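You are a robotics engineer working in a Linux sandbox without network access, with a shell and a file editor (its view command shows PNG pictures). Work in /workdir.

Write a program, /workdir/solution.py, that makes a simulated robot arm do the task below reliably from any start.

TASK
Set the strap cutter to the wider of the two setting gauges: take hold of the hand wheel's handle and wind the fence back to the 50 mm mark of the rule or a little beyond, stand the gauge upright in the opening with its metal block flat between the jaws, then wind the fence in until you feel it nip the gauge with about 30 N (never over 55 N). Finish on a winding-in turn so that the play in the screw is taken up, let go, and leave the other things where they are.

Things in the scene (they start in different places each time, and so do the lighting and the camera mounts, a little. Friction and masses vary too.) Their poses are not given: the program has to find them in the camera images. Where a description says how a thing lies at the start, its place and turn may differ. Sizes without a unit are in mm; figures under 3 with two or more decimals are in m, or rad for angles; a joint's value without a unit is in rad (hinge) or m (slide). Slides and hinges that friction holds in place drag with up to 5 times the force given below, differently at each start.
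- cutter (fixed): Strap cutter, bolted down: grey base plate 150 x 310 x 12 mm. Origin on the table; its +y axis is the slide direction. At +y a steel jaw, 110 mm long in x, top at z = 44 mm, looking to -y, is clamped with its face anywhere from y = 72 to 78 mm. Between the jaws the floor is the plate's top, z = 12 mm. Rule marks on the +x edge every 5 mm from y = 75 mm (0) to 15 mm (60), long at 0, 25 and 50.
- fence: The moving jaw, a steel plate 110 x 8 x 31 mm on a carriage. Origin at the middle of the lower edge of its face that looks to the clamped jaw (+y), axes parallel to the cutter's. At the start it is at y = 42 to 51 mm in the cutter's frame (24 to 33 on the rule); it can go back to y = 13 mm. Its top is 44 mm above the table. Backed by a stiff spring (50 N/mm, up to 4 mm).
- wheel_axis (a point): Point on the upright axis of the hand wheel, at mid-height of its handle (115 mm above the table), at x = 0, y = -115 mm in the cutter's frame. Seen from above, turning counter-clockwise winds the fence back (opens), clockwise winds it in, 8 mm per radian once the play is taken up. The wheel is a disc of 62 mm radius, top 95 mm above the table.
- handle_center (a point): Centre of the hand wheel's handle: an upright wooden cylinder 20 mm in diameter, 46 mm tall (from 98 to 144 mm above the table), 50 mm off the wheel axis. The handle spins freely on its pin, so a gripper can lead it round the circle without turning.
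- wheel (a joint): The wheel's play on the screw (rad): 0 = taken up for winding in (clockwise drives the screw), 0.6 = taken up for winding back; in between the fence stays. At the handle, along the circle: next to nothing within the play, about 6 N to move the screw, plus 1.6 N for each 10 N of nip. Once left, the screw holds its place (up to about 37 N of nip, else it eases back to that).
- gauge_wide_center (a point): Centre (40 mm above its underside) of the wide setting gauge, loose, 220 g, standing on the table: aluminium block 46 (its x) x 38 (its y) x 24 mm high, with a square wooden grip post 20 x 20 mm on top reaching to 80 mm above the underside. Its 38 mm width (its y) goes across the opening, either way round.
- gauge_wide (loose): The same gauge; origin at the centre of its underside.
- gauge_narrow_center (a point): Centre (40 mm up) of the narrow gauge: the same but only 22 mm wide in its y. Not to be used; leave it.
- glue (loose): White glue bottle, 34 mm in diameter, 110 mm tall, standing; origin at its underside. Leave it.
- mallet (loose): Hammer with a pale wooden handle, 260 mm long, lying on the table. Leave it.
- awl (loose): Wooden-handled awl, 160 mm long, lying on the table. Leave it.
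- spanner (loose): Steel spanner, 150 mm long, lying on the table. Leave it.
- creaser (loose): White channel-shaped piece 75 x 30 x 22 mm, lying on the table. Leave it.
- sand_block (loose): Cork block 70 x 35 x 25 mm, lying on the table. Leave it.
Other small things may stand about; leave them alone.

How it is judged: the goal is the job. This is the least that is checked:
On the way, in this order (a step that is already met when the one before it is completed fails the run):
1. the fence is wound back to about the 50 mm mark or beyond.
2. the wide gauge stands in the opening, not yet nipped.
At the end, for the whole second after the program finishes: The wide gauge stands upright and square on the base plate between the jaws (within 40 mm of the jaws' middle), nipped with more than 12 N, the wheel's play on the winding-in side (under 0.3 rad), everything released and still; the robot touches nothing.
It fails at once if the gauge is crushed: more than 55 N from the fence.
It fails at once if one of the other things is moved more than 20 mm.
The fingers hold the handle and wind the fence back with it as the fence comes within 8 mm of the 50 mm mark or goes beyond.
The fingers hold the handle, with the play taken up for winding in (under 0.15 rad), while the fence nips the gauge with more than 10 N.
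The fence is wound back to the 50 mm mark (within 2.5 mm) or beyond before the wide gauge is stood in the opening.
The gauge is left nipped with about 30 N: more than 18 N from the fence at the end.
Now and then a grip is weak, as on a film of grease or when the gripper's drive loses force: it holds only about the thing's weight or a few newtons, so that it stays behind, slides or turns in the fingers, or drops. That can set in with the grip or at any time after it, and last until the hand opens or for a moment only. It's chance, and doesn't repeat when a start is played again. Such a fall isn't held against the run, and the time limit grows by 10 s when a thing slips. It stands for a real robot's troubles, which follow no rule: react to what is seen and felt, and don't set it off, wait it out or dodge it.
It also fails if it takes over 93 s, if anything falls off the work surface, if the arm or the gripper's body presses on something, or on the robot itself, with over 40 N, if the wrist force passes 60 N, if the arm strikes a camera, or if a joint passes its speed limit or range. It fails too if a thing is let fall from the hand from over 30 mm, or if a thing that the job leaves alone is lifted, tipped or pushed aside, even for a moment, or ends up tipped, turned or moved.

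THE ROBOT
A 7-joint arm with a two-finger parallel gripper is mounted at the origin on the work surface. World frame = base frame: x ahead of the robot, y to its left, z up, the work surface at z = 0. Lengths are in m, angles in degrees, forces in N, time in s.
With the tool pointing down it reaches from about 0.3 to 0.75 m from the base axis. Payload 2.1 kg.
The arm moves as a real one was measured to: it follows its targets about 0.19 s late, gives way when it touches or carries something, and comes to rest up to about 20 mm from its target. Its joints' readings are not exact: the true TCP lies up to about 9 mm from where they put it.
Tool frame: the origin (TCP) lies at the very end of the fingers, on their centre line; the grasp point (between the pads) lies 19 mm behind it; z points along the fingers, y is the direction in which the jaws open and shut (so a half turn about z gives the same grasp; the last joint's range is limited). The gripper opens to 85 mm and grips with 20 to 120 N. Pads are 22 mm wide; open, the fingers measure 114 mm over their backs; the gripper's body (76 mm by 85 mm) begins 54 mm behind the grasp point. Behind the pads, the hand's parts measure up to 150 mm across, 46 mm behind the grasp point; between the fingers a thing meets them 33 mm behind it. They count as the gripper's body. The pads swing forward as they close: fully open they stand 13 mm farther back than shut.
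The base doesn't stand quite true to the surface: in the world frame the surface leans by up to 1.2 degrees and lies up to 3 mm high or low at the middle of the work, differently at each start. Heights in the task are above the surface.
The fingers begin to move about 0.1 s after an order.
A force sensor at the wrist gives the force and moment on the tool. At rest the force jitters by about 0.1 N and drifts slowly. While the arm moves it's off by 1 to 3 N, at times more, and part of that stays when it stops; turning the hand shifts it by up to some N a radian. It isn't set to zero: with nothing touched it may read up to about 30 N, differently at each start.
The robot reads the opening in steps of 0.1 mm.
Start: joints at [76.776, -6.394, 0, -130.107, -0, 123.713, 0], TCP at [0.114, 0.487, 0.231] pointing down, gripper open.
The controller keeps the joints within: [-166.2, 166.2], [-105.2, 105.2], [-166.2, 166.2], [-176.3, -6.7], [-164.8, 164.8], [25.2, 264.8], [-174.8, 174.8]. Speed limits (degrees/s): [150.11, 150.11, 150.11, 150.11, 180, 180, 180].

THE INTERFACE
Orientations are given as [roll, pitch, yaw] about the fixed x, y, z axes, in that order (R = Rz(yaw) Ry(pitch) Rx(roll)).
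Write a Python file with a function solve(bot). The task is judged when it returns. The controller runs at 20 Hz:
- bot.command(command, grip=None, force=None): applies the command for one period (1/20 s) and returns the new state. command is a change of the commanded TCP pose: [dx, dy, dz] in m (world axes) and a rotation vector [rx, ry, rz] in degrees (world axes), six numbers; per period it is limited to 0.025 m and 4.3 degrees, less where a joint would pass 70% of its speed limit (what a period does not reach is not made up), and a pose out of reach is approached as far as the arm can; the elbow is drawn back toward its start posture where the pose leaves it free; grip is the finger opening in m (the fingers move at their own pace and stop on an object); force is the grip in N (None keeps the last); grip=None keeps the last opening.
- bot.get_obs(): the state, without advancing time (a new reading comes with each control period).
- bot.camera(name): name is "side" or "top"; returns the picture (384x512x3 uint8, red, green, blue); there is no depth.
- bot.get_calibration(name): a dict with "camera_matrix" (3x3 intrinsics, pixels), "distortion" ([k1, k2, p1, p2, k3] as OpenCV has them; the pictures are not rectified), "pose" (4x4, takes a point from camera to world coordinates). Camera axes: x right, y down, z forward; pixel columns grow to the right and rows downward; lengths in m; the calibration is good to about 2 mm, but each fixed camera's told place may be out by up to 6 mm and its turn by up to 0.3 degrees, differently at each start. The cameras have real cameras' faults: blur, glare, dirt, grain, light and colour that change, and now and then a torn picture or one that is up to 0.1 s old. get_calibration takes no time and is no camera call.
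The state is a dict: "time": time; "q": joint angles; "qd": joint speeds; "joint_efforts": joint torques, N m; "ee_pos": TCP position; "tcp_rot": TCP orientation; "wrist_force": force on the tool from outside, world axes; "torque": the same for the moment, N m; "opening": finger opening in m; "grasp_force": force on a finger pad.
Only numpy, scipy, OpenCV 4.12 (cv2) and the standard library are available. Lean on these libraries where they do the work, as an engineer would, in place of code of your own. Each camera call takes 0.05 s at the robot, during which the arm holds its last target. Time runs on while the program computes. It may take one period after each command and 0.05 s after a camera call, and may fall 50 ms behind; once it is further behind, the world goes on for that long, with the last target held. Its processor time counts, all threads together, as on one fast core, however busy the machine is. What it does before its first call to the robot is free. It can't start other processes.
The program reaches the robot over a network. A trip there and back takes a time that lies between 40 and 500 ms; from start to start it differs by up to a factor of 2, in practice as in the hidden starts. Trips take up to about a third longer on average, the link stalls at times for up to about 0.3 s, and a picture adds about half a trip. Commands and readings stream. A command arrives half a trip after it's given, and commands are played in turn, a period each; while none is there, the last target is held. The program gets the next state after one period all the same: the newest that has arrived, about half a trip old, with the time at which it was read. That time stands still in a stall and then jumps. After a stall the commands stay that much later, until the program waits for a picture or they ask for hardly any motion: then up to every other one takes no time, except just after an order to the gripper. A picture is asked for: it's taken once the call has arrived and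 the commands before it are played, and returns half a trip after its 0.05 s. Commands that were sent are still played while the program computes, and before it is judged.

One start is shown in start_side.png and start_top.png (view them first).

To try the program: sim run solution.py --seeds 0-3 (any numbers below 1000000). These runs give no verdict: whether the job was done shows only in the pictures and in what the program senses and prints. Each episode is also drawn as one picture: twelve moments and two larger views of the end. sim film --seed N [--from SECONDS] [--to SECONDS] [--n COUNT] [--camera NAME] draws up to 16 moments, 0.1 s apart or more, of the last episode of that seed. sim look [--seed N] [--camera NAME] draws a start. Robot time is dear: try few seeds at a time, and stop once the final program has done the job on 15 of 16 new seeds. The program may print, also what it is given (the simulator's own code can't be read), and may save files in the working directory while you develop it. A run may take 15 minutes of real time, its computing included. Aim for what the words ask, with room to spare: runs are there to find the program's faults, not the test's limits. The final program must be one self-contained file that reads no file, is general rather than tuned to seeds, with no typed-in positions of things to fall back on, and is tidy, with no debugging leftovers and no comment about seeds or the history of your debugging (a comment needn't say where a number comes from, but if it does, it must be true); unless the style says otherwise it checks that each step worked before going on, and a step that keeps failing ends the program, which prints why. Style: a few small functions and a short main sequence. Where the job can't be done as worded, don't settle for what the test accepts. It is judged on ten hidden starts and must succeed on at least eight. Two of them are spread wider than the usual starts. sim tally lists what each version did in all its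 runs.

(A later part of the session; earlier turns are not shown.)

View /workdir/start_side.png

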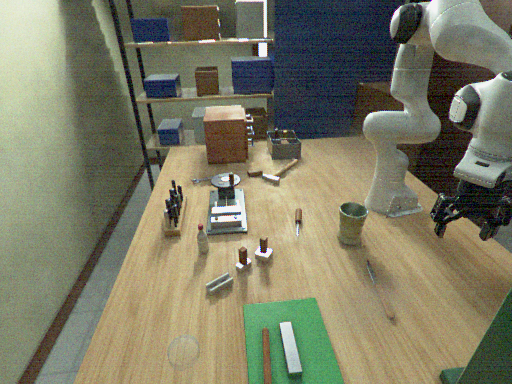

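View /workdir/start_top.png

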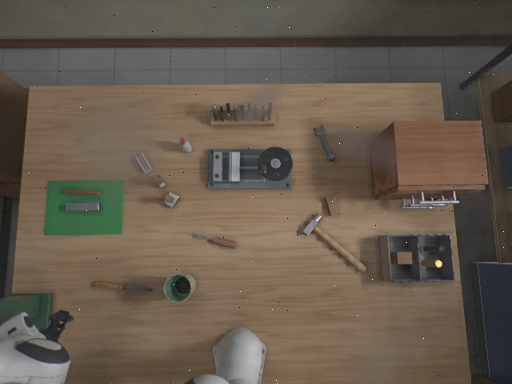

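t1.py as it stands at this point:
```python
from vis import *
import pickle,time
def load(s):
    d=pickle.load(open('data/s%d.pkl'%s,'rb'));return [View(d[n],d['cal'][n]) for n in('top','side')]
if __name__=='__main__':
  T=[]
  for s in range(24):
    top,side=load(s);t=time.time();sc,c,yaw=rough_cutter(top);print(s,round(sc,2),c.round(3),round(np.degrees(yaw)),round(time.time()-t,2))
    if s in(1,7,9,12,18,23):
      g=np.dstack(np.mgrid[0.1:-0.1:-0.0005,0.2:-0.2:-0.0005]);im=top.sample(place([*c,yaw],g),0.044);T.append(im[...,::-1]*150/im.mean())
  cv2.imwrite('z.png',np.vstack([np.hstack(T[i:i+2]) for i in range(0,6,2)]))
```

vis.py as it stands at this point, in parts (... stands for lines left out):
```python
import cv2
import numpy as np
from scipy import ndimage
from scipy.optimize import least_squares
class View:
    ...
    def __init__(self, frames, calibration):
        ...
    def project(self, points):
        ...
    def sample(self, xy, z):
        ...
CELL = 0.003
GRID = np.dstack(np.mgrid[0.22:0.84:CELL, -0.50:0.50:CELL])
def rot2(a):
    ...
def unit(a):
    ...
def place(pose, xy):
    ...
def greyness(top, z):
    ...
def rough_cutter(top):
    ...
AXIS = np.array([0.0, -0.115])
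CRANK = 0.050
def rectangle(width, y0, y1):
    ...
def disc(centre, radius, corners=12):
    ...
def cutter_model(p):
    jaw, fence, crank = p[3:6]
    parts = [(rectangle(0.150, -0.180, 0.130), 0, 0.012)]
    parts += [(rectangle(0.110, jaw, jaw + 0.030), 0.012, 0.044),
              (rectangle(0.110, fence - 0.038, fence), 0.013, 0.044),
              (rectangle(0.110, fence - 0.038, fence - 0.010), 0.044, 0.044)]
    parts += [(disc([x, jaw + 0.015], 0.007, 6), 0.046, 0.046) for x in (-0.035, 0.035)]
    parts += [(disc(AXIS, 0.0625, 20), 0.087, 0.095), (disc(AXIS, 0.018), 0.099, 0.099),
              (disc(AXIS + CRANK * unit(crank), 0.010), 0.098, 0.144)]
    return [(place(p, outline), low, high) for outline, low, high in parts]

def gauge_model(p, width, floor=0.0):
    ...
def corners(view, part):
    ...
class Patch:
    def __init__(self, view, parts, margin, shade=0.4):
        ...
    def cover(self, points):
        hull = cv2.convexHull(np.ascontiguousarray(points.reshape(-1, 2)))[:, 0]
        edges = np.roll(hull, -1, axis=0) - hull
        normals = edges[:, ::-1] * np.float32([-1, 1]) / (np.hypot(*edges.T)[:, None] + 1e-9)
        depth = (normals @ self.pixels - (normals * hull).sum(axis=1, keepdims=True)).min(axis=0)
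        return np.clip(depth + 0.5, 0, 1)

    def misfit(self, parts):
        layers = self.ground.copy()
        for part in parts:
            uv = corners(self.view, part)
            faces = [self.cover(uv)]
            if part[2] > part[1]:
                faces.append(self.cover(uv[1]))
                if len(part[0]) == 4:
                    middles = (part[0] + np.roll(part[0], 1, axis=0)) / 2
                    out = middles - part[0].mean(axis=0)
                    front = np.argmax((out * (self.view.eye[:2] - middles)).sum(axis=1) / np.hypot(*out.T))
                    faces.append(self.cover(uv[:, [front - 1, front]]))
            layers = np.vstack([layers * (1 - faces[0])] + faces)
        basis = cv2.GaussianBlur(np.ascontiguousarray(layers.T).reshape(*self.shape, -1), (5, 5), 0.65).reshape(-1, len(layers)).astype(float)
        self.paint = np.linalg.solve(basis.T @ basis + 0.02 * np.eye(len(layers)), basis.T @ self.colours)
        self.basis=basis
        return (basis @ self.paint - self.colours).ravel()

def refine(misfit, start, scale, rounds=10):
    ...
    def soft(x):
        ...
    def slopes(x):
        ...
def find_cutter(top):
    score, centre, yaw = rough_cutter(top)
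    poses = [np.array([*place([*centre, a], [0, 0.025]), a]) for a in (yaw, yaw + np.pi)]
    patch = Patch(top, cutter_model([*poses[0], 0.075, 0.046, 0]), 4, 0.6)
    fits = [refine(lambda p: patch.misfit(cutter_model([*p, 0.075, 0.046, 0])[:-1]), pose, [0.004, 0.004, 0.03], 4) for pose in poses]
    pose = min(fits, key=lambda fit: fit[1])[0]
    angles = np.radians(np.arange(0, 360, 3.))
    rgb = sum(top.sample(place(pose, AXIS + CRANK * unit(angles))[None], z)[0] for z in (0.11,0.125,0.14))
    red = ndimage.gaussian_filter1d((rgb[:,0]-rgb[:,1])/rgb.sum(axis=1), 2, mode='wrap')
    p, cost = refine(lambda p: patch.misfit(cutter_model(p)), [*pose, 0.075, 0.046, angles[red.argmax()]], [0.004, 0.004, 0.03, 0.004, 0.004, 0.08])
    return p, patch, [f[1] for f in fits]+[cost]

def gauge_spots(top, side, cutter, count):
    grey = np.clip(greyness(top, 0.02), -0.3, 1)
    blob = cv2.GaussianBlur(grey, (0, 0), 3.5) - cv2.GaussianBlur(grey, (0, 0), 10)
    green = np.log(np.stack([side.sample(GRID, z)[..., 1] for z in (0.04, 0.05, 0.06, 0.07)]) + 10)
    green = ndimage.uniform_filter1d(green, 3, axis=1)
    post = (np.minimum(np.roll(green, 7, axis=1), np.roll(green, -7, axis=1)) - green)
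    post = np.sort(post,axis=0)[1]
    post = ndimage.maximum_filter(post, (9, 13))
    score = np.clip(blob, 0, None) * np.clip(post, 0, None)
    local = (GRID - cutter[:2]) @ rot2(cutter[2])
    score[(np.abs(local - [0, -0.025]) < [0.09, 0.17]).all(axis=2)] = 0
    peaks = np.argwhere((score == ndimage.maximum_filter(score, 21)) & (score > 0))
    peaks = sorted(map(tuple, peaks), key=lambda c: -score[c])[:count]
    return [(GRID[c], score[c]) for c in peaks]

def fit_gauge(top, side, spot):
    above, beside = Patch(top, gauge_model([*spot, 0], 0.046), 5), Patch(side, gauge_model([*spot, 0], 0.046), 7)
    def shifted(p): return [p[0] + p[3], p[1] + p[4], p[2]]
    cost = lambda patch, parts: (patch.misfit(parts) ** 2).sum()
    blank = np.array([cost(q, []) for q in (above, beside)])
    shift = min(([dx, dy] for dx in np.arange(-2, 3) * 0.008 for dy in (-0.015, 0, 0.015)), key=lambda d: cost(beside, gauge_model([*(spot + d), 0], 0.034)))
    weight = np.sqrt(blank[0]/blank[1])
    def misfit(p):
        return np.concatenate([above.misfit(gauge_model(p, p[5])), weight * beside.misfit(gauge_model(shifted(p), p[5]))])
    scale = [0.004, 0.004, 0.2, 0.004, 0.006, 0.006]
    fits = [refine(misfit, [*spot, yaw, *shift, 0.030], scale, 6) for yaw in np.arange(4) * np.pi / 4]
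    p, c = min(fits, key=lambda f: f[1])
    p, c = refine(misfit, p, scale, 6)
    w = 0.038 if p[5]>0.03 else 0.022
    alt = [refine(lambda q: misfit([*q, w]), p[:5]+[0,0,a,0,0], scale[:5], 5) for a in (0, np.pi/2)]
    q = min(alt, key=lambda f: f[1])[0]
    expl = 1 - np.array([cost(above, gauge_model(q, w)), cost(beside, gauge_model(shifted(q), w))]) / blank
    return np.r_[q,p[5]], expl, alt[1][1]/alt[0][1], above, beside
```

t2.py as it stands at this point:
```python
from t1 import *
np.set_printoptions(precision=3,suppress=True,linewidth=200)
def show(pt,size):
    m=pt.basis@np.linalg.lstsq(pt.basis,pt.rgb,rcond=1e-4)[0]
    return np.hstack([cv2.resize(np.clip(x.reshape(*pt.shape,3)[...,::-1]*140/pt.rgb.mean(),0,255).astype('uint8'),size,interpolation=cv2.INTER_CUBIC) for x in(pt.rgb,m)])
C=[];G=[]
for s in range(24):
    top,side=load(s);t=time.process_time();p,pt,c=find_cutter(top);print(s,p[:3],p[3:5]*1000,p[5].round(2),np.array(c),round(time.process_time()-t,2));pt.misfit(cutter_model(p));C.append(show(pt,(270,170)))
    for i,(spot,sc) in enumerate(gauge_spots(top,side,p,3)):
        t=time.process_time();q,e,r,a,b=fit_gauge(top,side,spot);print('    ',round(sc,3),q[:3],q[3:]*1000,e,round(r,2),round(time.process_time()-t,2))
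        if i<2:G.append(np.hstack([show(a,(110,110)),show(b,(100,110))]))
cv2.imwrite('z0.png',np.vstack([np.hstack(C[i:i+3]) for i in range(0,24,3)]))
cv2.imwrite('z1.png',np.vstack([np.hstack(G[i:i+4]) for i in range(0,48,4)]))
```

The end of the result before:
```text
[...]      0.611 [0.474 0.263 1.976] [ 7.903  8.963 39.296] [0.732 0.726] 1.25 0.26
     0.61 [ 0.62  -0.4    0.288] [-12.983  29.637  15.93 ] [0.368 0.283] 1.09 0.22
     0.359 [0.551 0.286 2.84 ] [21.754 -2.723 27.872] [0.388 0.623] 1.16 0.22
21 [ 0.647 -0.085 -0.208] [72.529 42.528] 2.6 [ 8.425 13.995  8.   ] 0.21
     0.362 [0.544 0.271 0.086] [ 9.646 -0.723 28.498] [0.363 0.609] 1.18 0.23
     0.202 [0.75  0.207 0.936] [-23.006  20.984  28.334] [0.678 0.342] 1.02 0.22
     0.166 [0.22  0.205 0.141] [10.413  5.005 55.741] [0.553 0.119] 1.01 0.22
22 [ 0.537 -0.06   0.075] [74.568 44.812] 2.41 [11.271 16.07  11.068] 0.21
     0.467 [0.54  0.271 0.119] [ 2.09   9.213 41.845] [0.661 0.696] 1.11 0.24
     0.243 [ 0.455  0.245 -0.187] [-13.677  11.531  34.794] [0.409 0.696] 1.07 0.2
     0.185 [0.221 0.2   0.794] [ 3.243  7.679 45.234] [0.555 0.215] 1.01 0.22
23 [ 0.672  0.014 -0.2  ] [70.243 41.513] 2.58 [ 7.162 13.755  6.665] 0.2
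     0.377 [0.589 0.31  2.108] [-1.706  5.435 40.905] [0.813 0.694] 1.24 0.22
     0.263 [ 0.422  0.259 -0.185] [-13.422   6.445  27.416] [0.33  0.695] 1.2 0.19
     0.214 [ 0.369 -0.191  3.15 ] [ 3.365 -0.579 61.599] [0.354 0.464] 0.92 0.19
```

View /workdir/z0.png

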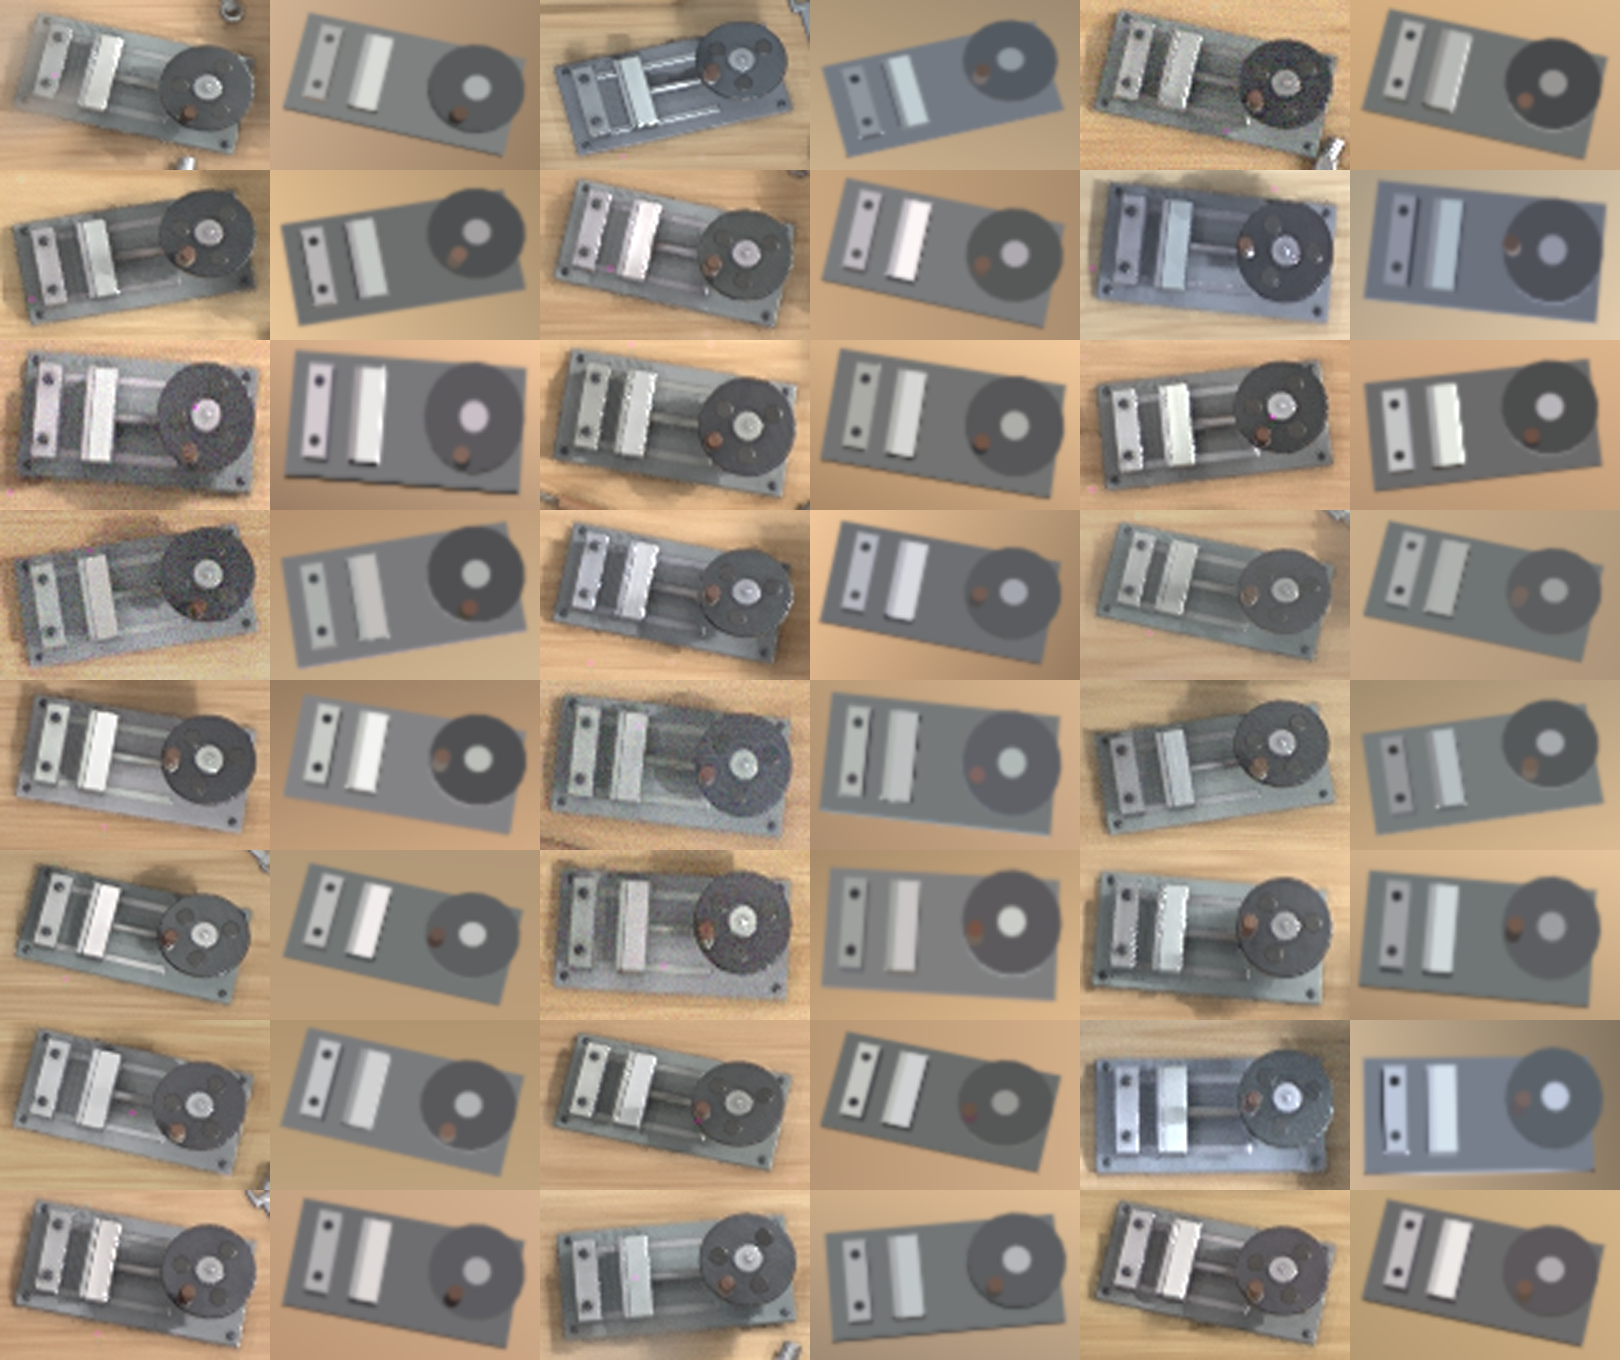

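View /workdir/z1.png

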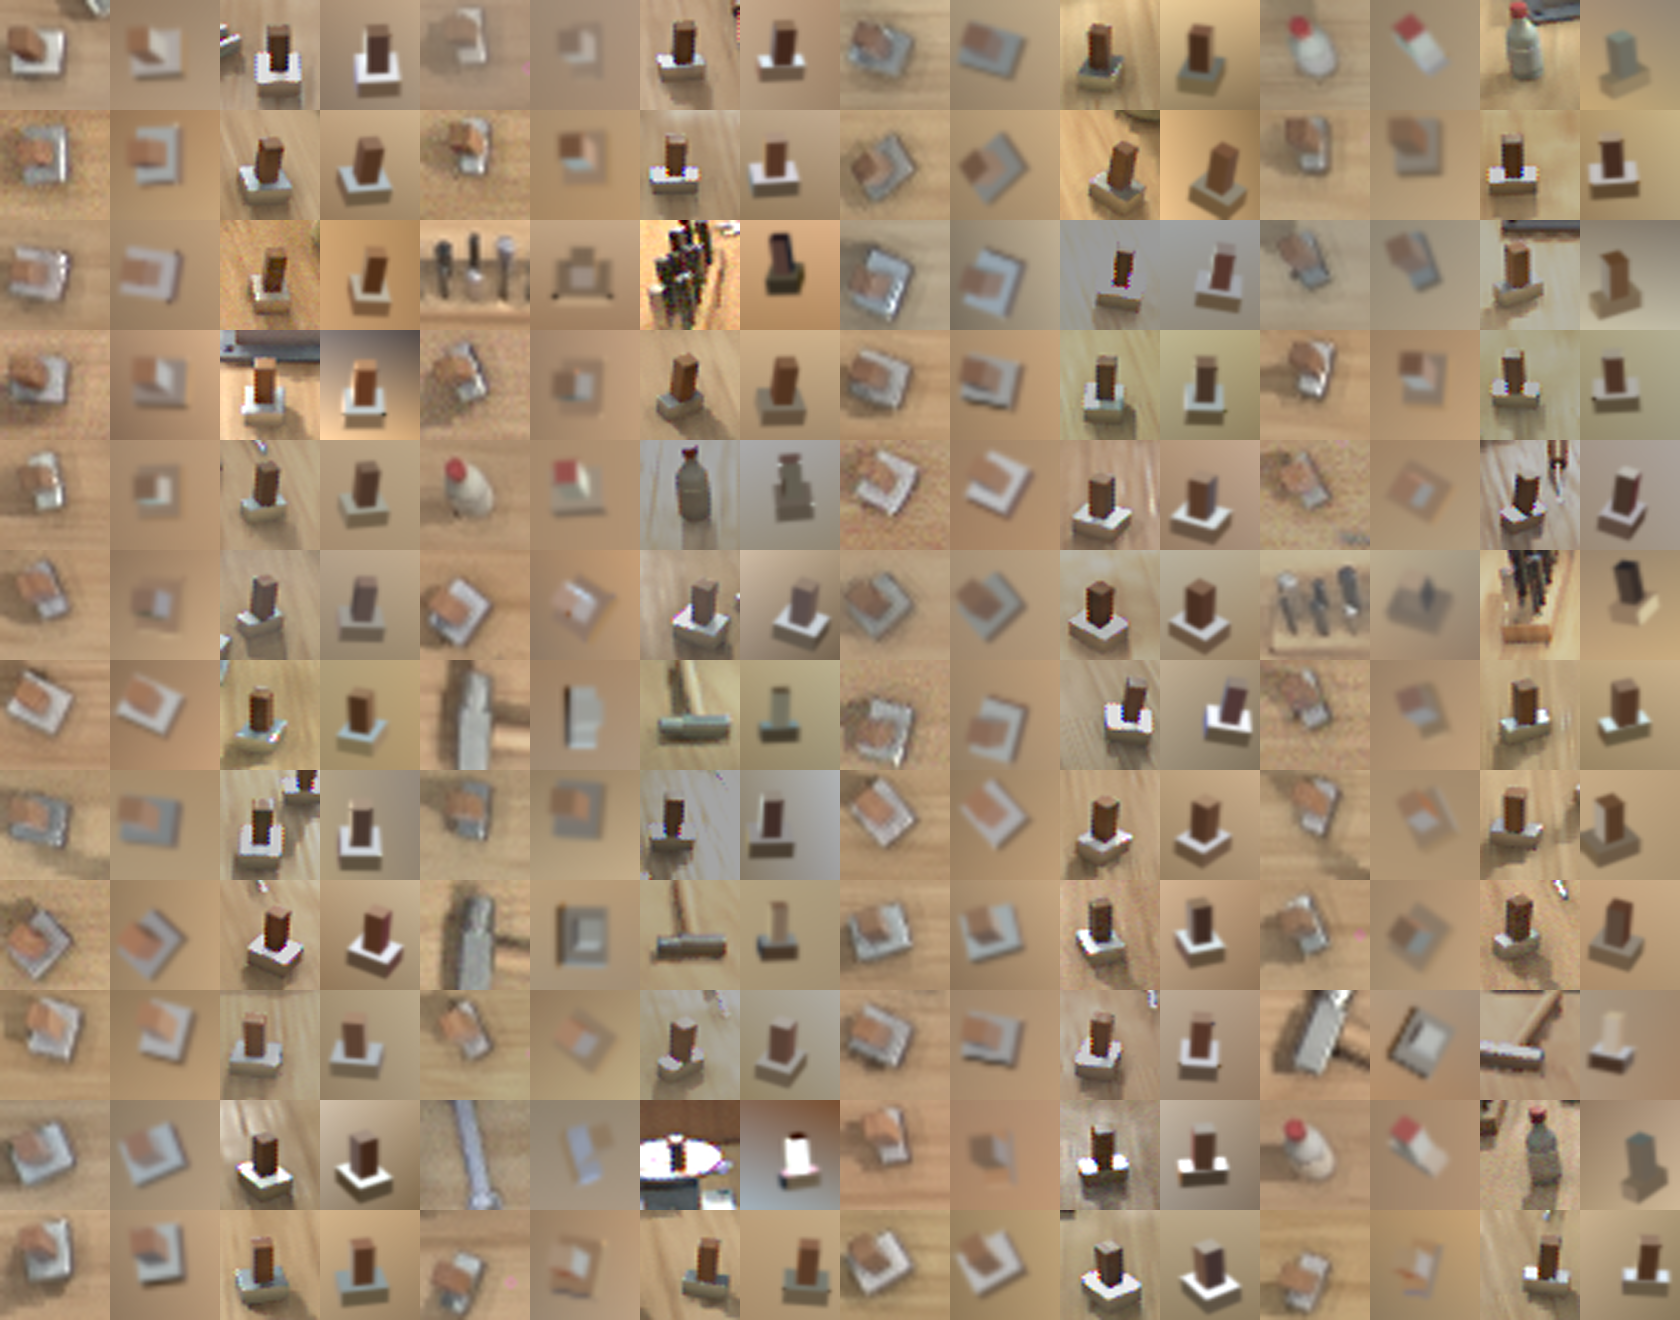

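```bash
cd /workdir; cat > t3.py <<'E'
from t1 import *
np.set_printoptions(precision=1,suppress=True,linewidth=200)
def model(p):
    jaw, fence, crank = p[3:6]; y0,y1,jt,cb,cf,bo,R,pw,dz=p[6:]
    parts = [(rectangle(pw, y0, y1), 0, 0.012)]
    parts += [(rectangle(0.110, jaw, jaw + jt), 0.012, 0.044),
              (rectangle(0.110, fence - cb, fence), 0.013, 0.044),
              (rectangle(0.110, fence - cb, fence - cf), 0.044, 0.044)]
    parts += [(disc([x, jaw + bo], 0.007, 6), 0.046, 0.046) for x in (-0.035, 0.035)]
    parts += [(disc(AXIS, R, 20), 0.087, 0.095), (disc(AXIS, 0.018), 0.099, 0.099),
              (disc(AXIS + CRANK * unit(crank), 0.010), 0.098, 0.144)]
    return [(place(p, outline), (high if i<len(parts)-1 else low), high) for i,(outline, low, high) in enumerate(parts)]
A=[]
for s in range(24):
    top,side=load(s);p,pt,c=find_cutter(top)
    q,c=refine(lambda p:pt.misfit(model(p)),[*p,-.18,.13,.03,.038,.01,.015,.0625,.15,0],[.004,.004,.03,.004,.004,.08]+[.004]*9,30)
    q,c=refine(lambda p:pt.misfit(model(p)),q,[.004,.004,.03,.004,.004,.08]+[.004]*9,30)
    q[:3]-=p[:3];q[5]-=p[5];A.append(q*1000);print(s,q*1000)
print(np.mean(A,0),np.std(A,0),sep='\n')
E
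OPENBLAS_NUM_THREADS=1 python3 t3.py
```

```text
0 [  -0.1   -0.5   -5.    76.    44.3  -11.1 -179.6  137.1   30.    38.6   10.2   17.6   63.1  150.8    0. ]
1 [  -0.1    0.5   -1.8   75.6   44.9   12.5 -180.3  129.2   26.8   35.2    9.3   15.3   63.1  155.7    0. ]
2 [  -0.6   -1.9    4.4   71.3   72.3  -57.2 -179.   145.1   31.7   65.4   26.6   19.2   61.3  154.1    0. ]
3 [  -0.1   -2.2   -1.3   77.2   45.1  -41.8 -187.2  145.5   28.9   35.8   10.3   16.3   63.2  152.8    0. ]
4 [  -0.3   -1.1   -0.5   75.    44.     0.3 -182.1  137.2   29.6   37.     8.9   17.9   61.9  153.3    0. ]
5 [  -0.2   -2.8    1.8   75.2   49.3   17.2 -176.8  143.4   27.3   36.1    8.9   16.9   61.2  154.3    0. ]
6 [   0.5   -1.9   -5.3   75.8   42.2  -40.3 -176.8  135.4   29.4   38.    11.3   16.9   62.   148.8    0. ]
7 [  -0.4   -3.3   -2.1   71.7   47.7  -41.7 -174.3  141.    29.8   37.9    9.1   17.5   60.8  151.7    0. ]
8 [   0.2   -1.7    0.1   73.3   42.8    5.8 -177.9  138.5   30.5   37.7    7.2   18.1   61.4  153.3    0. ]
9 [   0.    -1.7    1.3   76.7   43.6  -68.4 -178.7  138.5   28.7   36.6   10.2   17.    61.3  151.8    0. ]
10 [  -1.4   -3.7    1.6   76.5   46.6  -50.6 -207.3  153.4   29.8   37.1    9.7   18.2   64.   152.6    0. ]
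11 [  -0.6   -0.8    1.    71.2   47.3   62.9 -181.7  136.3   29.5   35.8    3.9   16.9   62.2  152.     0. ]
12 [   0.7   -0.5    1.3   75.6   45.8   11.7 -180.2  132.8   27.9   35.6    9.    16.1   61.9  155.     0. ]
13 [  -1.    -1.7   -1.6   75.6   49.4  -69.3 -176.9  140.5   29.    36.5   10.9   17.    61.9  151.8    0. ]
14 [   0.7   -1.1    4.6   75.8   43.    -5.3 -179.8  140.3   27.6   35.6   10.3   16.4   62.   159.3    0. ]
15 [  -0.1   -1.7    2.3   76.1   45.3  -35.  -177.9  137.3   28.4   36.1   10.4   16.5   62.1  156.7    0. ]
16 [   0.7   -0.6    4.    77.    43.1   37.7 -179.6  135.1   27.2   35.5    9.4   16.    62.1  156.     0. ]
17 [  -0.2   -3.    -0.9   73.2   47.6  -51.3 -172.4  138.7   30.4   37.7    9.3   17.4   61.4  152.8    0. ]
18 [   0.2   -0.8    2.1   75.2   41.1  -16.7 -179.5  140.1   29.    36.3   10.4   16.9   61.3  154.     0. ]
19 [  -0.6   -3.2    1.6   76.3   47.5   39.2 -175.5  141.1   29.7   37.8   10.5   16.7   61.4  153.2    0. ]
20 [  -1.1   -2.6   -2.9   73.2   46.4  270.5 -180.2  146.8   29.5   36.2   24.4   17.6   62.7  151.4    0. ]
21 [  -0.8   -1.6    0.9   73.1   43.5  -43.1 -176.6  138.4   29.4   36.7    9.6   17.3   62.8  154.     0. ]
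22 [   0.    -0.7   -4.8   75.7   45.5  -16.4 -178.4  136.1   29.4   37.8   10.8   17.3   62.5  151.6    0. ]
23 [  -0.6   -1.7   -1.6   72.1   43.9  -61.6 -177.2  136.8   29.9   38.2   10.1   16.6   62.5  154.7    0. ]
[  -0.2   -1.7   -0.    74.8   46.3   -6.3 -179.8  139.4   29.2   38.    10.9   17.1   62.1  153.4    0. ]
[ 0.6  1.   2.7  1.8  5.8 67.8  6.4  4.9  1.1  5.8  4.7  0.8  0.8  2.1  0. ]
```

```bash
cd /workdir; python3 - <<'E'
s=open('vis.py').read()
s=s.replace("-0.180, 0.130","-0.176, 0.134").replace("jaw + 0.015]","jaw + 0.017]").replace("0.0625","0.062").replace("fence - 0.038","fence - 0.037").replace("[0, 0.025]","[0, 0.021]").replace("[0, -0.025]","[0, -0.021]")
s=s.replace("def misfit(self, parts):","def cost(self, parts, shaded=True):\n        return (self.misfit(parts, shaded) ** 2).sum()\n\n    def misfit(self, parts, shaded=True):").replace("if part[2] > part[1]:","if shaded and part[2] > part[1]:")
s=s[:s.index('def gauge_spots')]+'''
def gauge_spots(top, side, cutter, count):
    grey = np.clip(greyness(top, 0.02), -0.3, 1)
    blob = cv2.GaussianBlur(grey, (0, 0), 3.5) - cv2.GaussianBlur(grey, (0, 0), 10)
    rgb = np.log(np.stack([side.sample(GRID, z) for z in (0.04, 0.05, 0.06, 0.07)]) + 10)
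    pale = ndimage.uniform_filter1d(rgb @ [-1.0, 1.5, 0.5], 3, axis=1)
    post = np.sort(np.minimum(np.roll(pale, 7, axis=1), np.roll(pale, -7, axis=1)) - pale, axis=0)[1]
    score = np.clip(blob, 0, 0.25) * np.clip(ndimage.maximum_filter(post, (11, 15)), 0, None) + 0.01*blob
    local = (GRID - cutter[:2]) @ rot2(cutter[2])
    score[(np.abs(local - [0, -0.021]) < [0.09, 0.17]).all(axis=2)] = 0
    peaks = np.argwhere((score == ndimage.maximum_filter(score, 21)) & (score > 0) & (np.linalg.norm(GRID, axis=2) < 0.80))
    peaks = sorted(map(tuple, peaks), key=lambda c: -score[c])[:count]
    return [(GRID[c], score[c]) for c in peaks]

def centre_on(view, spot, steps):
    patch = Patch(view, gauge_model([*spot, 0], 0.046), 7)
    nearby = spot + np.dstack(np.mgrid[-3:4, -2:3]).reshape(-1, 2) * steps
    return min(nearby, key=lambda xy: patch.cost(gauge_model([*xy, 0], 0.034), False))

def fit_gauge(top, side, spot):
    spots = centre_on(top, spot, [0.005, 0.006]), centre_on(side, spot, [0.008, 0.012])
    above, beside = (Patch(view, gauge_model([*xy, 0], 0.046), 4, shade) for view, xy, shade in zip((top, side), spots, (0.3,0.4)))
    blank = np.array([above.cost([]), beside.cost([])])
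    weight = np.sqrt(blank[0] / blank[1])
    def misfit(p, width):
        return np.concatenate([above.misfit(gauge_model(p[:3], width), False), weight * beside.misfit(gauge_model(p[[3, 4, 2]], width))])
    def fit(start, width, rounds):
        return (*refine(lambda p: misfit(p, width), start, [0.004, 0.004, 0.2, 0.004, 0.006], rounds), width)
    p = min((fit([*spots[0], yaw, *spots[1]], 0.030, 6) for yaw in np.arange(4) * np.pi / 4), key=lambda f: f[1])[0]
    fits = [fit(p + [0, 0, turn, 0, 0], width, 8) for width, turn in ((0.022, 0), (0.038, 0), (0.038, np.pi / 2))]
    p, c, w = min(fits, key=lambda f: f[1])
    expl = 1 - np.array([above.cost(gauge_model(p, w), False), beside.cost(gauge_model(p[[3,4,2]], w))]) / blank
    return np.r_[p[:3],p[3:]-p[:2],w], expl, np.array([f[1] for f in fits])/c, above, beside
'''
open('vis.py','w').write(s)
s=open('t2.py').read()
s=s[:s.index("    for i,(spot")]+'''    R=[]
    for i,(spot,sc) in enumerate(gauge_spots(top,side,p,4)):
        t=time.process_time();q,e,r,a,b=fit_gauge(top,side,spot);print('    ',round(sc,3),q[:3],(q[3:]*1000).round(),e,e.prod().round(2),r.round(2),round(time.process_time()-t,2))
        R.append((-e.prod(),np.hstack([show(a,(110,110)),show(b,(100,110))])))
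    G+=[x[1] for x in sorted(R,key=lambda x:x[0])[:2]]
'''+s[s.index("cv2.imwrite('z0"):]
open('t2.py','w').write(s)
E
OPENBLAS_NUM_THREADS=1 python3 t2.py
```

View /workdir/z1.png

```text
0 [ 0.538 -0.141 -0.241] [75.15  43.437] 2.78 [12.902 18.15  12.644] 0.19
     0.359 [0.594 0.334 1.605] [-9. -9. 38.] [0.622 0.719] 0.45 [1.22 1.   1.17] 0.16
     0.313 [0.473 0.242 0.188] [-6. -9. 22.] [0.574 0.734] 0.42 [1.   1.25 1.4 ] 0.19
     0.11 [0.379 0.129 1.772] [-7. 11. 22.] [0.391 0.217] 0.08 [1.   1.01 1.1 ] 0.16
     0.102 [ 0.366 -0.224  2.885] [16.  9. 22.] [0.396 0.374] 0.15 [1.   1.04 1.08] 0.16
1 [ 0.646 -0.085  0.23 ] [76.338 48.757] 1.89 [ 8.946 13.58   8.683] 0.17
     0.324 [0.574 0.224 1.573] [ 3. -2. 38.] [0.683 0.82 ] 0.56 [1.2  1.   1.06] 0.15
     0.253 [0.445 0.291 2.796] [ 4. -9. 22.] [0.734 0.755] 0.55 [1.   1.24 1.45] 0.17
     0.176 [ 0.695 -0.324  0.01 ] [-3. 27. 22.] [0.409 0.158] 0.06 [1.   1.   1.08] 0.15
     0.104 [0.363 0.124 0.922] [-0. -1. 22.] [0.279 0.553] 0.15 [1.   1.02 1.04] 0.09
2 [ 0.622 -0.015 -0.213] [72.151 43.097] 2.48 [ 9.231 14.924  8.93 ] 0.2
     0.292 [0.524 0.24  0.039] [ 0.  0. 22.] [0.581 0.577] 0.33 [1.  1.  1.1] 0.15
     0.292 [0.367 0.367 0.046] [ 0. -0. 38.] [0.712 0.796] 0.57 [1.32 1.   1.32] 0.16
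     0.106 [ 0.483 -0.182  2.787] [  6. -19.  22.] [0.313 0.332] 0.1 [1.   1.05 1.09] 0.16
     0.054 [0.357 0.134 2.018] [28. 14. 22.] [0.259 0.265] 0.07 [1.   1.05 1.06] 0.16
3 [ 0.583 -0.139  0.193] [76.419 45.952] 2.32 [11.767 18.867 11.582] 0.2
     0.353 [ 0.592  0.29  -0.026] [-2. 20. 38.] [0.599 0.412] 0.25 [1.   1.   1.06] 0.18
     0.263 [0.306 0.36  2.32 ] [ 3. 17. 38.] [0.703 0.627] 0.44 [1.15 1.   1.11] 0.17
     0.071 [0.222 0.193 0.743] [16. 21. 38.] [0.564 0.376] 0.21 [1.07 1.   1.02] 0.17
     0.062 [0.679 0.345 0.77 ] [-3. 22. 38.] [0.543 0.309] 0.17 [1.06 1.   1.07] 0.19
4 [ 0.575 -0.097 -0.208] [74.181 44.034] 2.21 [ 8.905 15.972  8.606] 0.22
     0.299 [0.341 0.292 1.445] [ 8.  8. 38.] [0.693 0.483] 0.33 [1.22 1.07 1.  ] 0.16
     0.263 [0.546 0.263 1.606] [10. -2. 38.] [0.395 0.523] 0.21 [1.1  1.   1.02] 0.17
     0.09 [0.694 0.289 0.685] [24. -4. 38.] [0.585 0.242] 0.14 [1.02 1.   1.1 ] 0.16
     0.076 [0.215 0.198 0.187] [16. 25. 38.] [0.553 0.299] 0.17 [1.1  1.   1.04] 0.13
5 [ 0.459  0.051 -0.116] [71.965 48.582] 1.59 [10.362 14.759  9.901] 0.22
     0.412 [ 0.338  0.35  -0.3  ] [ 8. 14. 38.] [0.691 0.482] 0.33 [1.04 1.   1.1 ] 0.16
     0.364 [0.54  0.299 0.396] [ 0.  8. 22.] [0.623 0.686] 0.43 [1.   1.12 1.25] 0.16
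     0.162 [0.324 0.127 1.529] [22. 28. 38.] [0.409 0.518] 0.21 [1.   1.   1.16] 0.18
     0.094 [0.768 0.198 0.695] [-24.  19.  22.] [0.539 0.521] 0.28 [1.   1.06 1.18] 0.15
6 [ 0.531  0.046 -0.057] [74.701 44.38 ] 2.88 [13.077 21.018 12.167] 0.27
     0.365 [0.393 0.3   0.349] [ 2.  1. 22.] [0.491 0.766] 0.38 [1.   1.09 1.16] 0.21
     0.348 [0.566 0.272 1.555] [ 2. -1. 38.] [0.565 0.513] 0.29 [1.13 1.   1.11] 0.16
     0.282 [ 0.427 -0.194  2.323] [44. 16. 38.] [0.287 0.297] 0.09 [1.   1.   1.04] 0.15
     0.162 [0.224 0.216 0.069] [-6.  3. 38.] [0.476 0.344] 0.16 [1.09 1.   1.01] 0.13
7 [ 0.441 -0.065 -0.135] [69.779 45.235] 2.24 [11.648 17.523 10.494] 0.27
     0.325 [0.444 0.283 1.162] [ 2. 15. 38.] [0.609 0.488] 0.3 [1.16 1.   1.04] 0.19
     0.302 [ 0.581  0.238 -0.05 ] [ 0. 14. 22.] [0.576 0.56 ] 0.32 [1.   1.11 1.19] 0.17
     0.092 [0.343 0.11  1.355] [-6.  1. 22.] [0.307 0.546] 0.17 [1.   1.06 1.11] 0.16
     0.061 [0.424 0.442 0.062] [ 33. -50.  38.] [0.591 0.349] 0.21 [1.07 1.   1.05] 0.21
8 [0.526 0.042 0.142] [73.17  43.973] 2.5 [ 7.949 16.557  7.324] 0.23
     0.29 [0.405 0.251 0.191] [-4. -7. 22.] [0.624 0.798] 0.5 [1.   1.2  1.31] 0.22
     0.181 [0.69  0.196 1.495] [-18. -19.  22.] [0.402 0.548] 0.22 [1.   1.07 1.19] 0.16
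     0.135 [0.532 0.234 0.408] [-6. -7. 38.] [0.758 0.522] 0.4 [1.23 1.   1.14] 0.2
     0.128 [0.223 0.199 0.214] [-0. 13. 38.] [0.497 0.377] 0.19 [1.12 1.   1.01] 0.17
9 [ 0.49  -0.078  0.138] [75.183 43.616] 2.69 [ 9.27  15.659  9.071] 0.2
     0.335 [0.427 0.243 1.071] [-4. -2. 38.] [0.255 0.508] 0.13 [1.   1.   1.04] 0.2
     0.283 [0.602 0.266 2.665] [-5. 14. 38.] [0.739 0.806] 0.6 [1.38 1.   1.29] 0.17
     0.281 [0.705 0.159 1.466] [ 5. 30. 22.] [0.659 0.447] 0.29 [1.   1.03 1.09] 0.17
     0.109 [0.364 0.144 1.39 ] [ 5. 10. 22.] [0.297 0.279] 0.08 [1.   1.02 1.04] 0.19
10 [ 0.629 -0.141 -0.172] [73.177 43.73 ] 1.99 [15.283 21.113 14.587] 0.23
     0.164 [0.441 0.266 0.477] [ 3. 16. 22.] [0.6   0.381] 0.23 [1.   1.04 1.09] 0.17
     0.144 [ 0.507  0.308 -0.147] [-3. -2. 38.] [0.535 0.588] 0.31 [1.04 1.   1.09] 0.19
     0.059 [ 0.356 -0.229  2.236] [34. -0. 38.] [0.407 0.456] 0.19 [1.06 1.02 1.  ] 0.17
     0.049 [0.324 0.132 1.653] [21. 18. 22.] [0.426 0.174] 0.07 [1.   1.06 1.11] 0.17
11 [ 0.608 -0.098 -0.235] [70.617 46.56 ] 2.06 [ 6.711 10.28   6.172] 0.25
     0.303 [0.494 0.356 2.322] [13.  1. 38.] [0.723 0.772] 0.56 [1.35 1.   1.27] 0.19
     0.302 [ 0.374  0.253 -0.248] [21. 18. 22.] [0.658 0.585] 0.39 [1.   1.12 1.16] 0.17
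     0.12 [ 0.368 -0.231  2.688] [21.  7. 22.] [0.501 0.341] 0.17 [1.   1.05 1.13] 0.17
     0.063 [0.698 0.332 0.623] [10.  8. 38.] [0.608 0.32 ] 0.19 [1.01 1.   1.14] 0.18
12 [ 0.637 -0.068 -0.167] [73.904 46.606] 1.9 [11.184 19.903 11.005] 0.21
     0.33 [0.548 0.193 1.156] [-1. -2. 38.] [0.752 0.729] 0.55 [1.37 1.   1.25] 0.14
     0.276 [ 0.416  0.309 -0.086] [ 0. -2. 22.] [0.634 0.66 ] 0.42 [1.   1.23 1.38] 0.17
     0.256 [ 0.416  0.309 -0.087] [ 1. -2. 22.] [0.624 0.674] 0.42 [1.   1.23 1.38] 0.17
     0.156 [ 0.351 -0.173 -0.007] [27. -3. 38.] [0.279 0.446] 0.12 [1.   1.   1.05] 0.15
13 [ 0.495 -0.058 -0.112] [73.445 47.004] 2.05 [10.275 13.985  8.869] 0.27
     0.334 [0.576 0.298 0.397] [-6.  8. 22.] [0.516 0.508] 0.26 [1.   1.07 1.14] 0.17
     0.299 [ 0.293  0.317 -0.274] [-10. -15.  38.] [0.652 0.677] 0.44 [1.4  1.   1.17] 0.17
     0.131 [0.392 0.108 1.436] [-5.  9. 38.] [0.276 0.324] 0.09 [1.02 1.   1.03] 0.12
     0.094 [ 0.303 -0.152 -0.005] [-6.  7. 22.] [0.454 0.31 ] 0.14 [1.   1.05 1.09] 0.18
14 [0.651 0.019 0.179] [73.31  43.397] 2.42 [11.408 16.509 11.211] 0.21
     0.369 [ 0.446  0.259 -0.097] [12. 20. 22.] [0.592 0.531] 0.31 [1.   1.04 1.11] 0.19
     0.298 [0.503 0.351 1.494] [ 6. -4. 38.] [0.649 0.523] 0.34 [1.3  1.   1.18] 0.18
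     0.081 [ 0.444 -0.226  2.546] [17.  1. 22.] [0.378 0.298] 0.11 [1.   1.03 1.04] 0.15
     0.077 [0.215 0.202 0.109] [30. 27. 38.] [0.58  0.367] 0.21 [1.12 1.   1.02] 0.17
15 [ 0.605 -0.097 -0.231] [74.716 44.845] 1.98 [ 8.971 15.981  8.781] 0.2
     0.335 [0.577 0.316 0.036] [-2. 13. 22.] [0.481 0.614] 0.3 [1.   1.03 1.07] 0.16
     0.307 [0.485 0.241 0.772] [-4. -3. 38.] [0.727 0.732] 0.53 [1.48 1.   1.17] 0.15
     0.163 [0.343 0.119 1.506] [ -5. -20.  22.] [0.332 0.415] 0.14 [1.   1.08 1.11] 0.14
     0.082 [ 0.381 -0.226 -0.077] [ 4. 17. 22.] [0.438 0.473] 0.21 [1.   1.05 1.11] 0.16
16 [ 0.596 -0.022 -0.075] [75.56  43.989] 2.01 [10.625 14.996  9.799] 0.22
     0.411 [0.414 0.312 2.446] [ 5. -2. 38.] [0.645 0.74 ] 0.48 [1.33 1.   1.21] 0.2
     0.285 [0.583 0.266 0.216] [ 8. 18. 22.] [0.556 0.579] 0.32 [1.   1.12 1.22] 0.15
     0.157 [ 0.367 -0.183  0.035] [  8. -12.  38.] [0.329 0.529] 0.17 [1.05 1.   1.06] 0.17
     0.07 [0.481 0.435 0.042] [-24. -43.  38.] [0.458 0.316] 0.14 [1.06 1.   1.07] 0.19
17 [ 0.656 -0.093 -0.069] [71.614 45.96 ] 1.81 [10.396 14.736  9.247] 0.2
     0.312 [0.542 0.191 1.847] [  5. -19.  38.] [0.765 0.745] 0.57 [1.29 1.   1.27] 0.17
     0.275 [0.429 0.268 0.375] [  4. -20.  22.] [0.515 0.724] 0.37 [1.   1.11 1.13] 0.2
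     0.152 [0.698 0.206 2.123] [ 7.  0. 22.] [0.409 0.471] 0.19 [1.   1.02 1.05] 0.16
     0.142 [0.675 0.296 1.006] [ 25. -53.  38.] [0.381 0.337] 0.13 [1.   1.   1.02] 0.2
18 [ 0.542 -0.005 -0.213] [73.732 40.819] 2.79 [ 9.098 15.055  7.939] 0.23
     0.252 [ 0.58   0.302 -0.211] [-4. -1. 38.] [0.715 0.832] 0.6 [1.37 1.   1.24] 0.2
     0.234 [0.431 0.275 0.588] [ 5. 22. 22.] [0.493 0.533] 0.26 [1.   1.05 1.14] 0.17
     0.206 [ 0.417 -0.223  2.765] [  1. -27.  22.] [0.532 0.299] 0.16 [1.   1.05 1.09] 0.18
     0.091 [0.361 0.151 1.527] [17. -5. 22.] [0.286 0.343] 0.1 [1.   1.03 1.04] 0.13
19 [ 0.589  0.009 -0.223] [74.    44.177] 2.16 [ 8.329 12.326  6.338] 0.26
     0.337 [0.466 0.281 1.138] [ 3. 15. 38.] [0.629 0.395] 0.25 [1.21 1.   1.07] 0.18
     0.266 [0.531 0.244 0.225] [ 4. 10. 22.] [0.506 0.437] 0.22 [1.   1.04 1.08] 0.17
     0.176 [ 0.373 -0.195  2.75 ] [23. -0. 22.] [0.41  0.396] 0.16 [1.   1.04 1.11] 0.16
     0.066 [0.217 0.37  1.632] [26. 16. 22.] [0.448 0.227] 0.1 [1.   1.02 1.05] 0.15
20 [ 0.633 -0.138  0.019] [72.063 45.659] 1.84 [14.242 21.395 13.863] 0.2
     0.438 [ 0.597 -0.412 -0.03 ] [  4. -26.  22.] [0.451 0.474] 0.21 [1.   1.02 1.07] 0.18
     0.342 [0.476 0.267 1.982] [ 6.  5. 38.] [0.704 0.757] 0.53 [1.38 1.   1.25] 0.2
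     0.304 [0.569 0.28  0.017] [ 5. 27. 22.] [0.528 0.359] 0.19 [1.   1.06 1.1 ] 0.17
     0.215 [ 0.659 -0.299  2.098] [  1. -69.  38.] [0.265 0.316] 0.08 [1.05 1.03 1.  ] 0.16
21 [ 0.647 -0.086 -0.205] [72.46  43.593] 2.57 [ 8.079 14.345  7.716] 0.22
     0.414 [0.555 0.289 0.033] [ 1.  6. 22.] [0.201 0.466] 0.09 [1.   1.03 1.04] 0.14
     0.123 [0.737 0.194 1.449] [-9. 22. 22.] [0.546 0.517] 0.28 [1.   1.03 1.11] 0.16
     0.116 [ 0.447 -0.19   2.336] [-0. -3. 38.] [0.377 0.292] 0.11 [1.03 1.   1.03] 0.17
     0.114 [0.224 0.204 0.07 ] [-16.  20.  38.] [0.538 0.244] 0.13 [1.1  1.   1.01] 0.14
22 [ 0.537 -0.061  0.076] [74.952 45.159] 2.41 [11.119 16.482 10.793] 0.25
     0.31 [0.544 0.274 0.119] [-1. 15. 38.] [0.649 0.633] 0.41 [1.1  1.   1.06] 0.22
     0.301 [0.441 0.251 2.817] [-0.  6. 22.] [0.489 0.766] 0.37 [1.   1.07 1.19] 0.19
     0.147 [0.217 0.197 0.117] [ 3. 24. 38.] [0.527 0.348] 0.18 [1.1  1.   1.03] 0.16
     0.078 [ 0.384 -0.214  2.65 ] [ 4. -5. 38.] [0.358 0.351] 0.13 [1.   1.   1.02] 0.19
23 [ 0.672  0.013 -0.198] [71.425 43.242] 2.55 [ 6.966 14.074  6.49 ] 0.22
     0.316 [0.409 0.263 2.775] [ 1. 20. 22.] [0.609 0.495] 0.3 [1.   1.12 1.19] 0.19
     0.295 [0.588 0.312 2.248] [  2. -11.  22.] [0.736 0.469] 0.35 [1.   1.02 1.03] 0.17
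     0.135 [0.22  0.195 1.709] [14. 20. 38.] [0.5   0.305] 0.15 [1.11 1.   1.  ] 0.14
     0.122 [0.374 0.119 1.472] [-22. -15.  22.] [0.274 0.611] 0.17 [1.   1.03 1.04] 0.13
```

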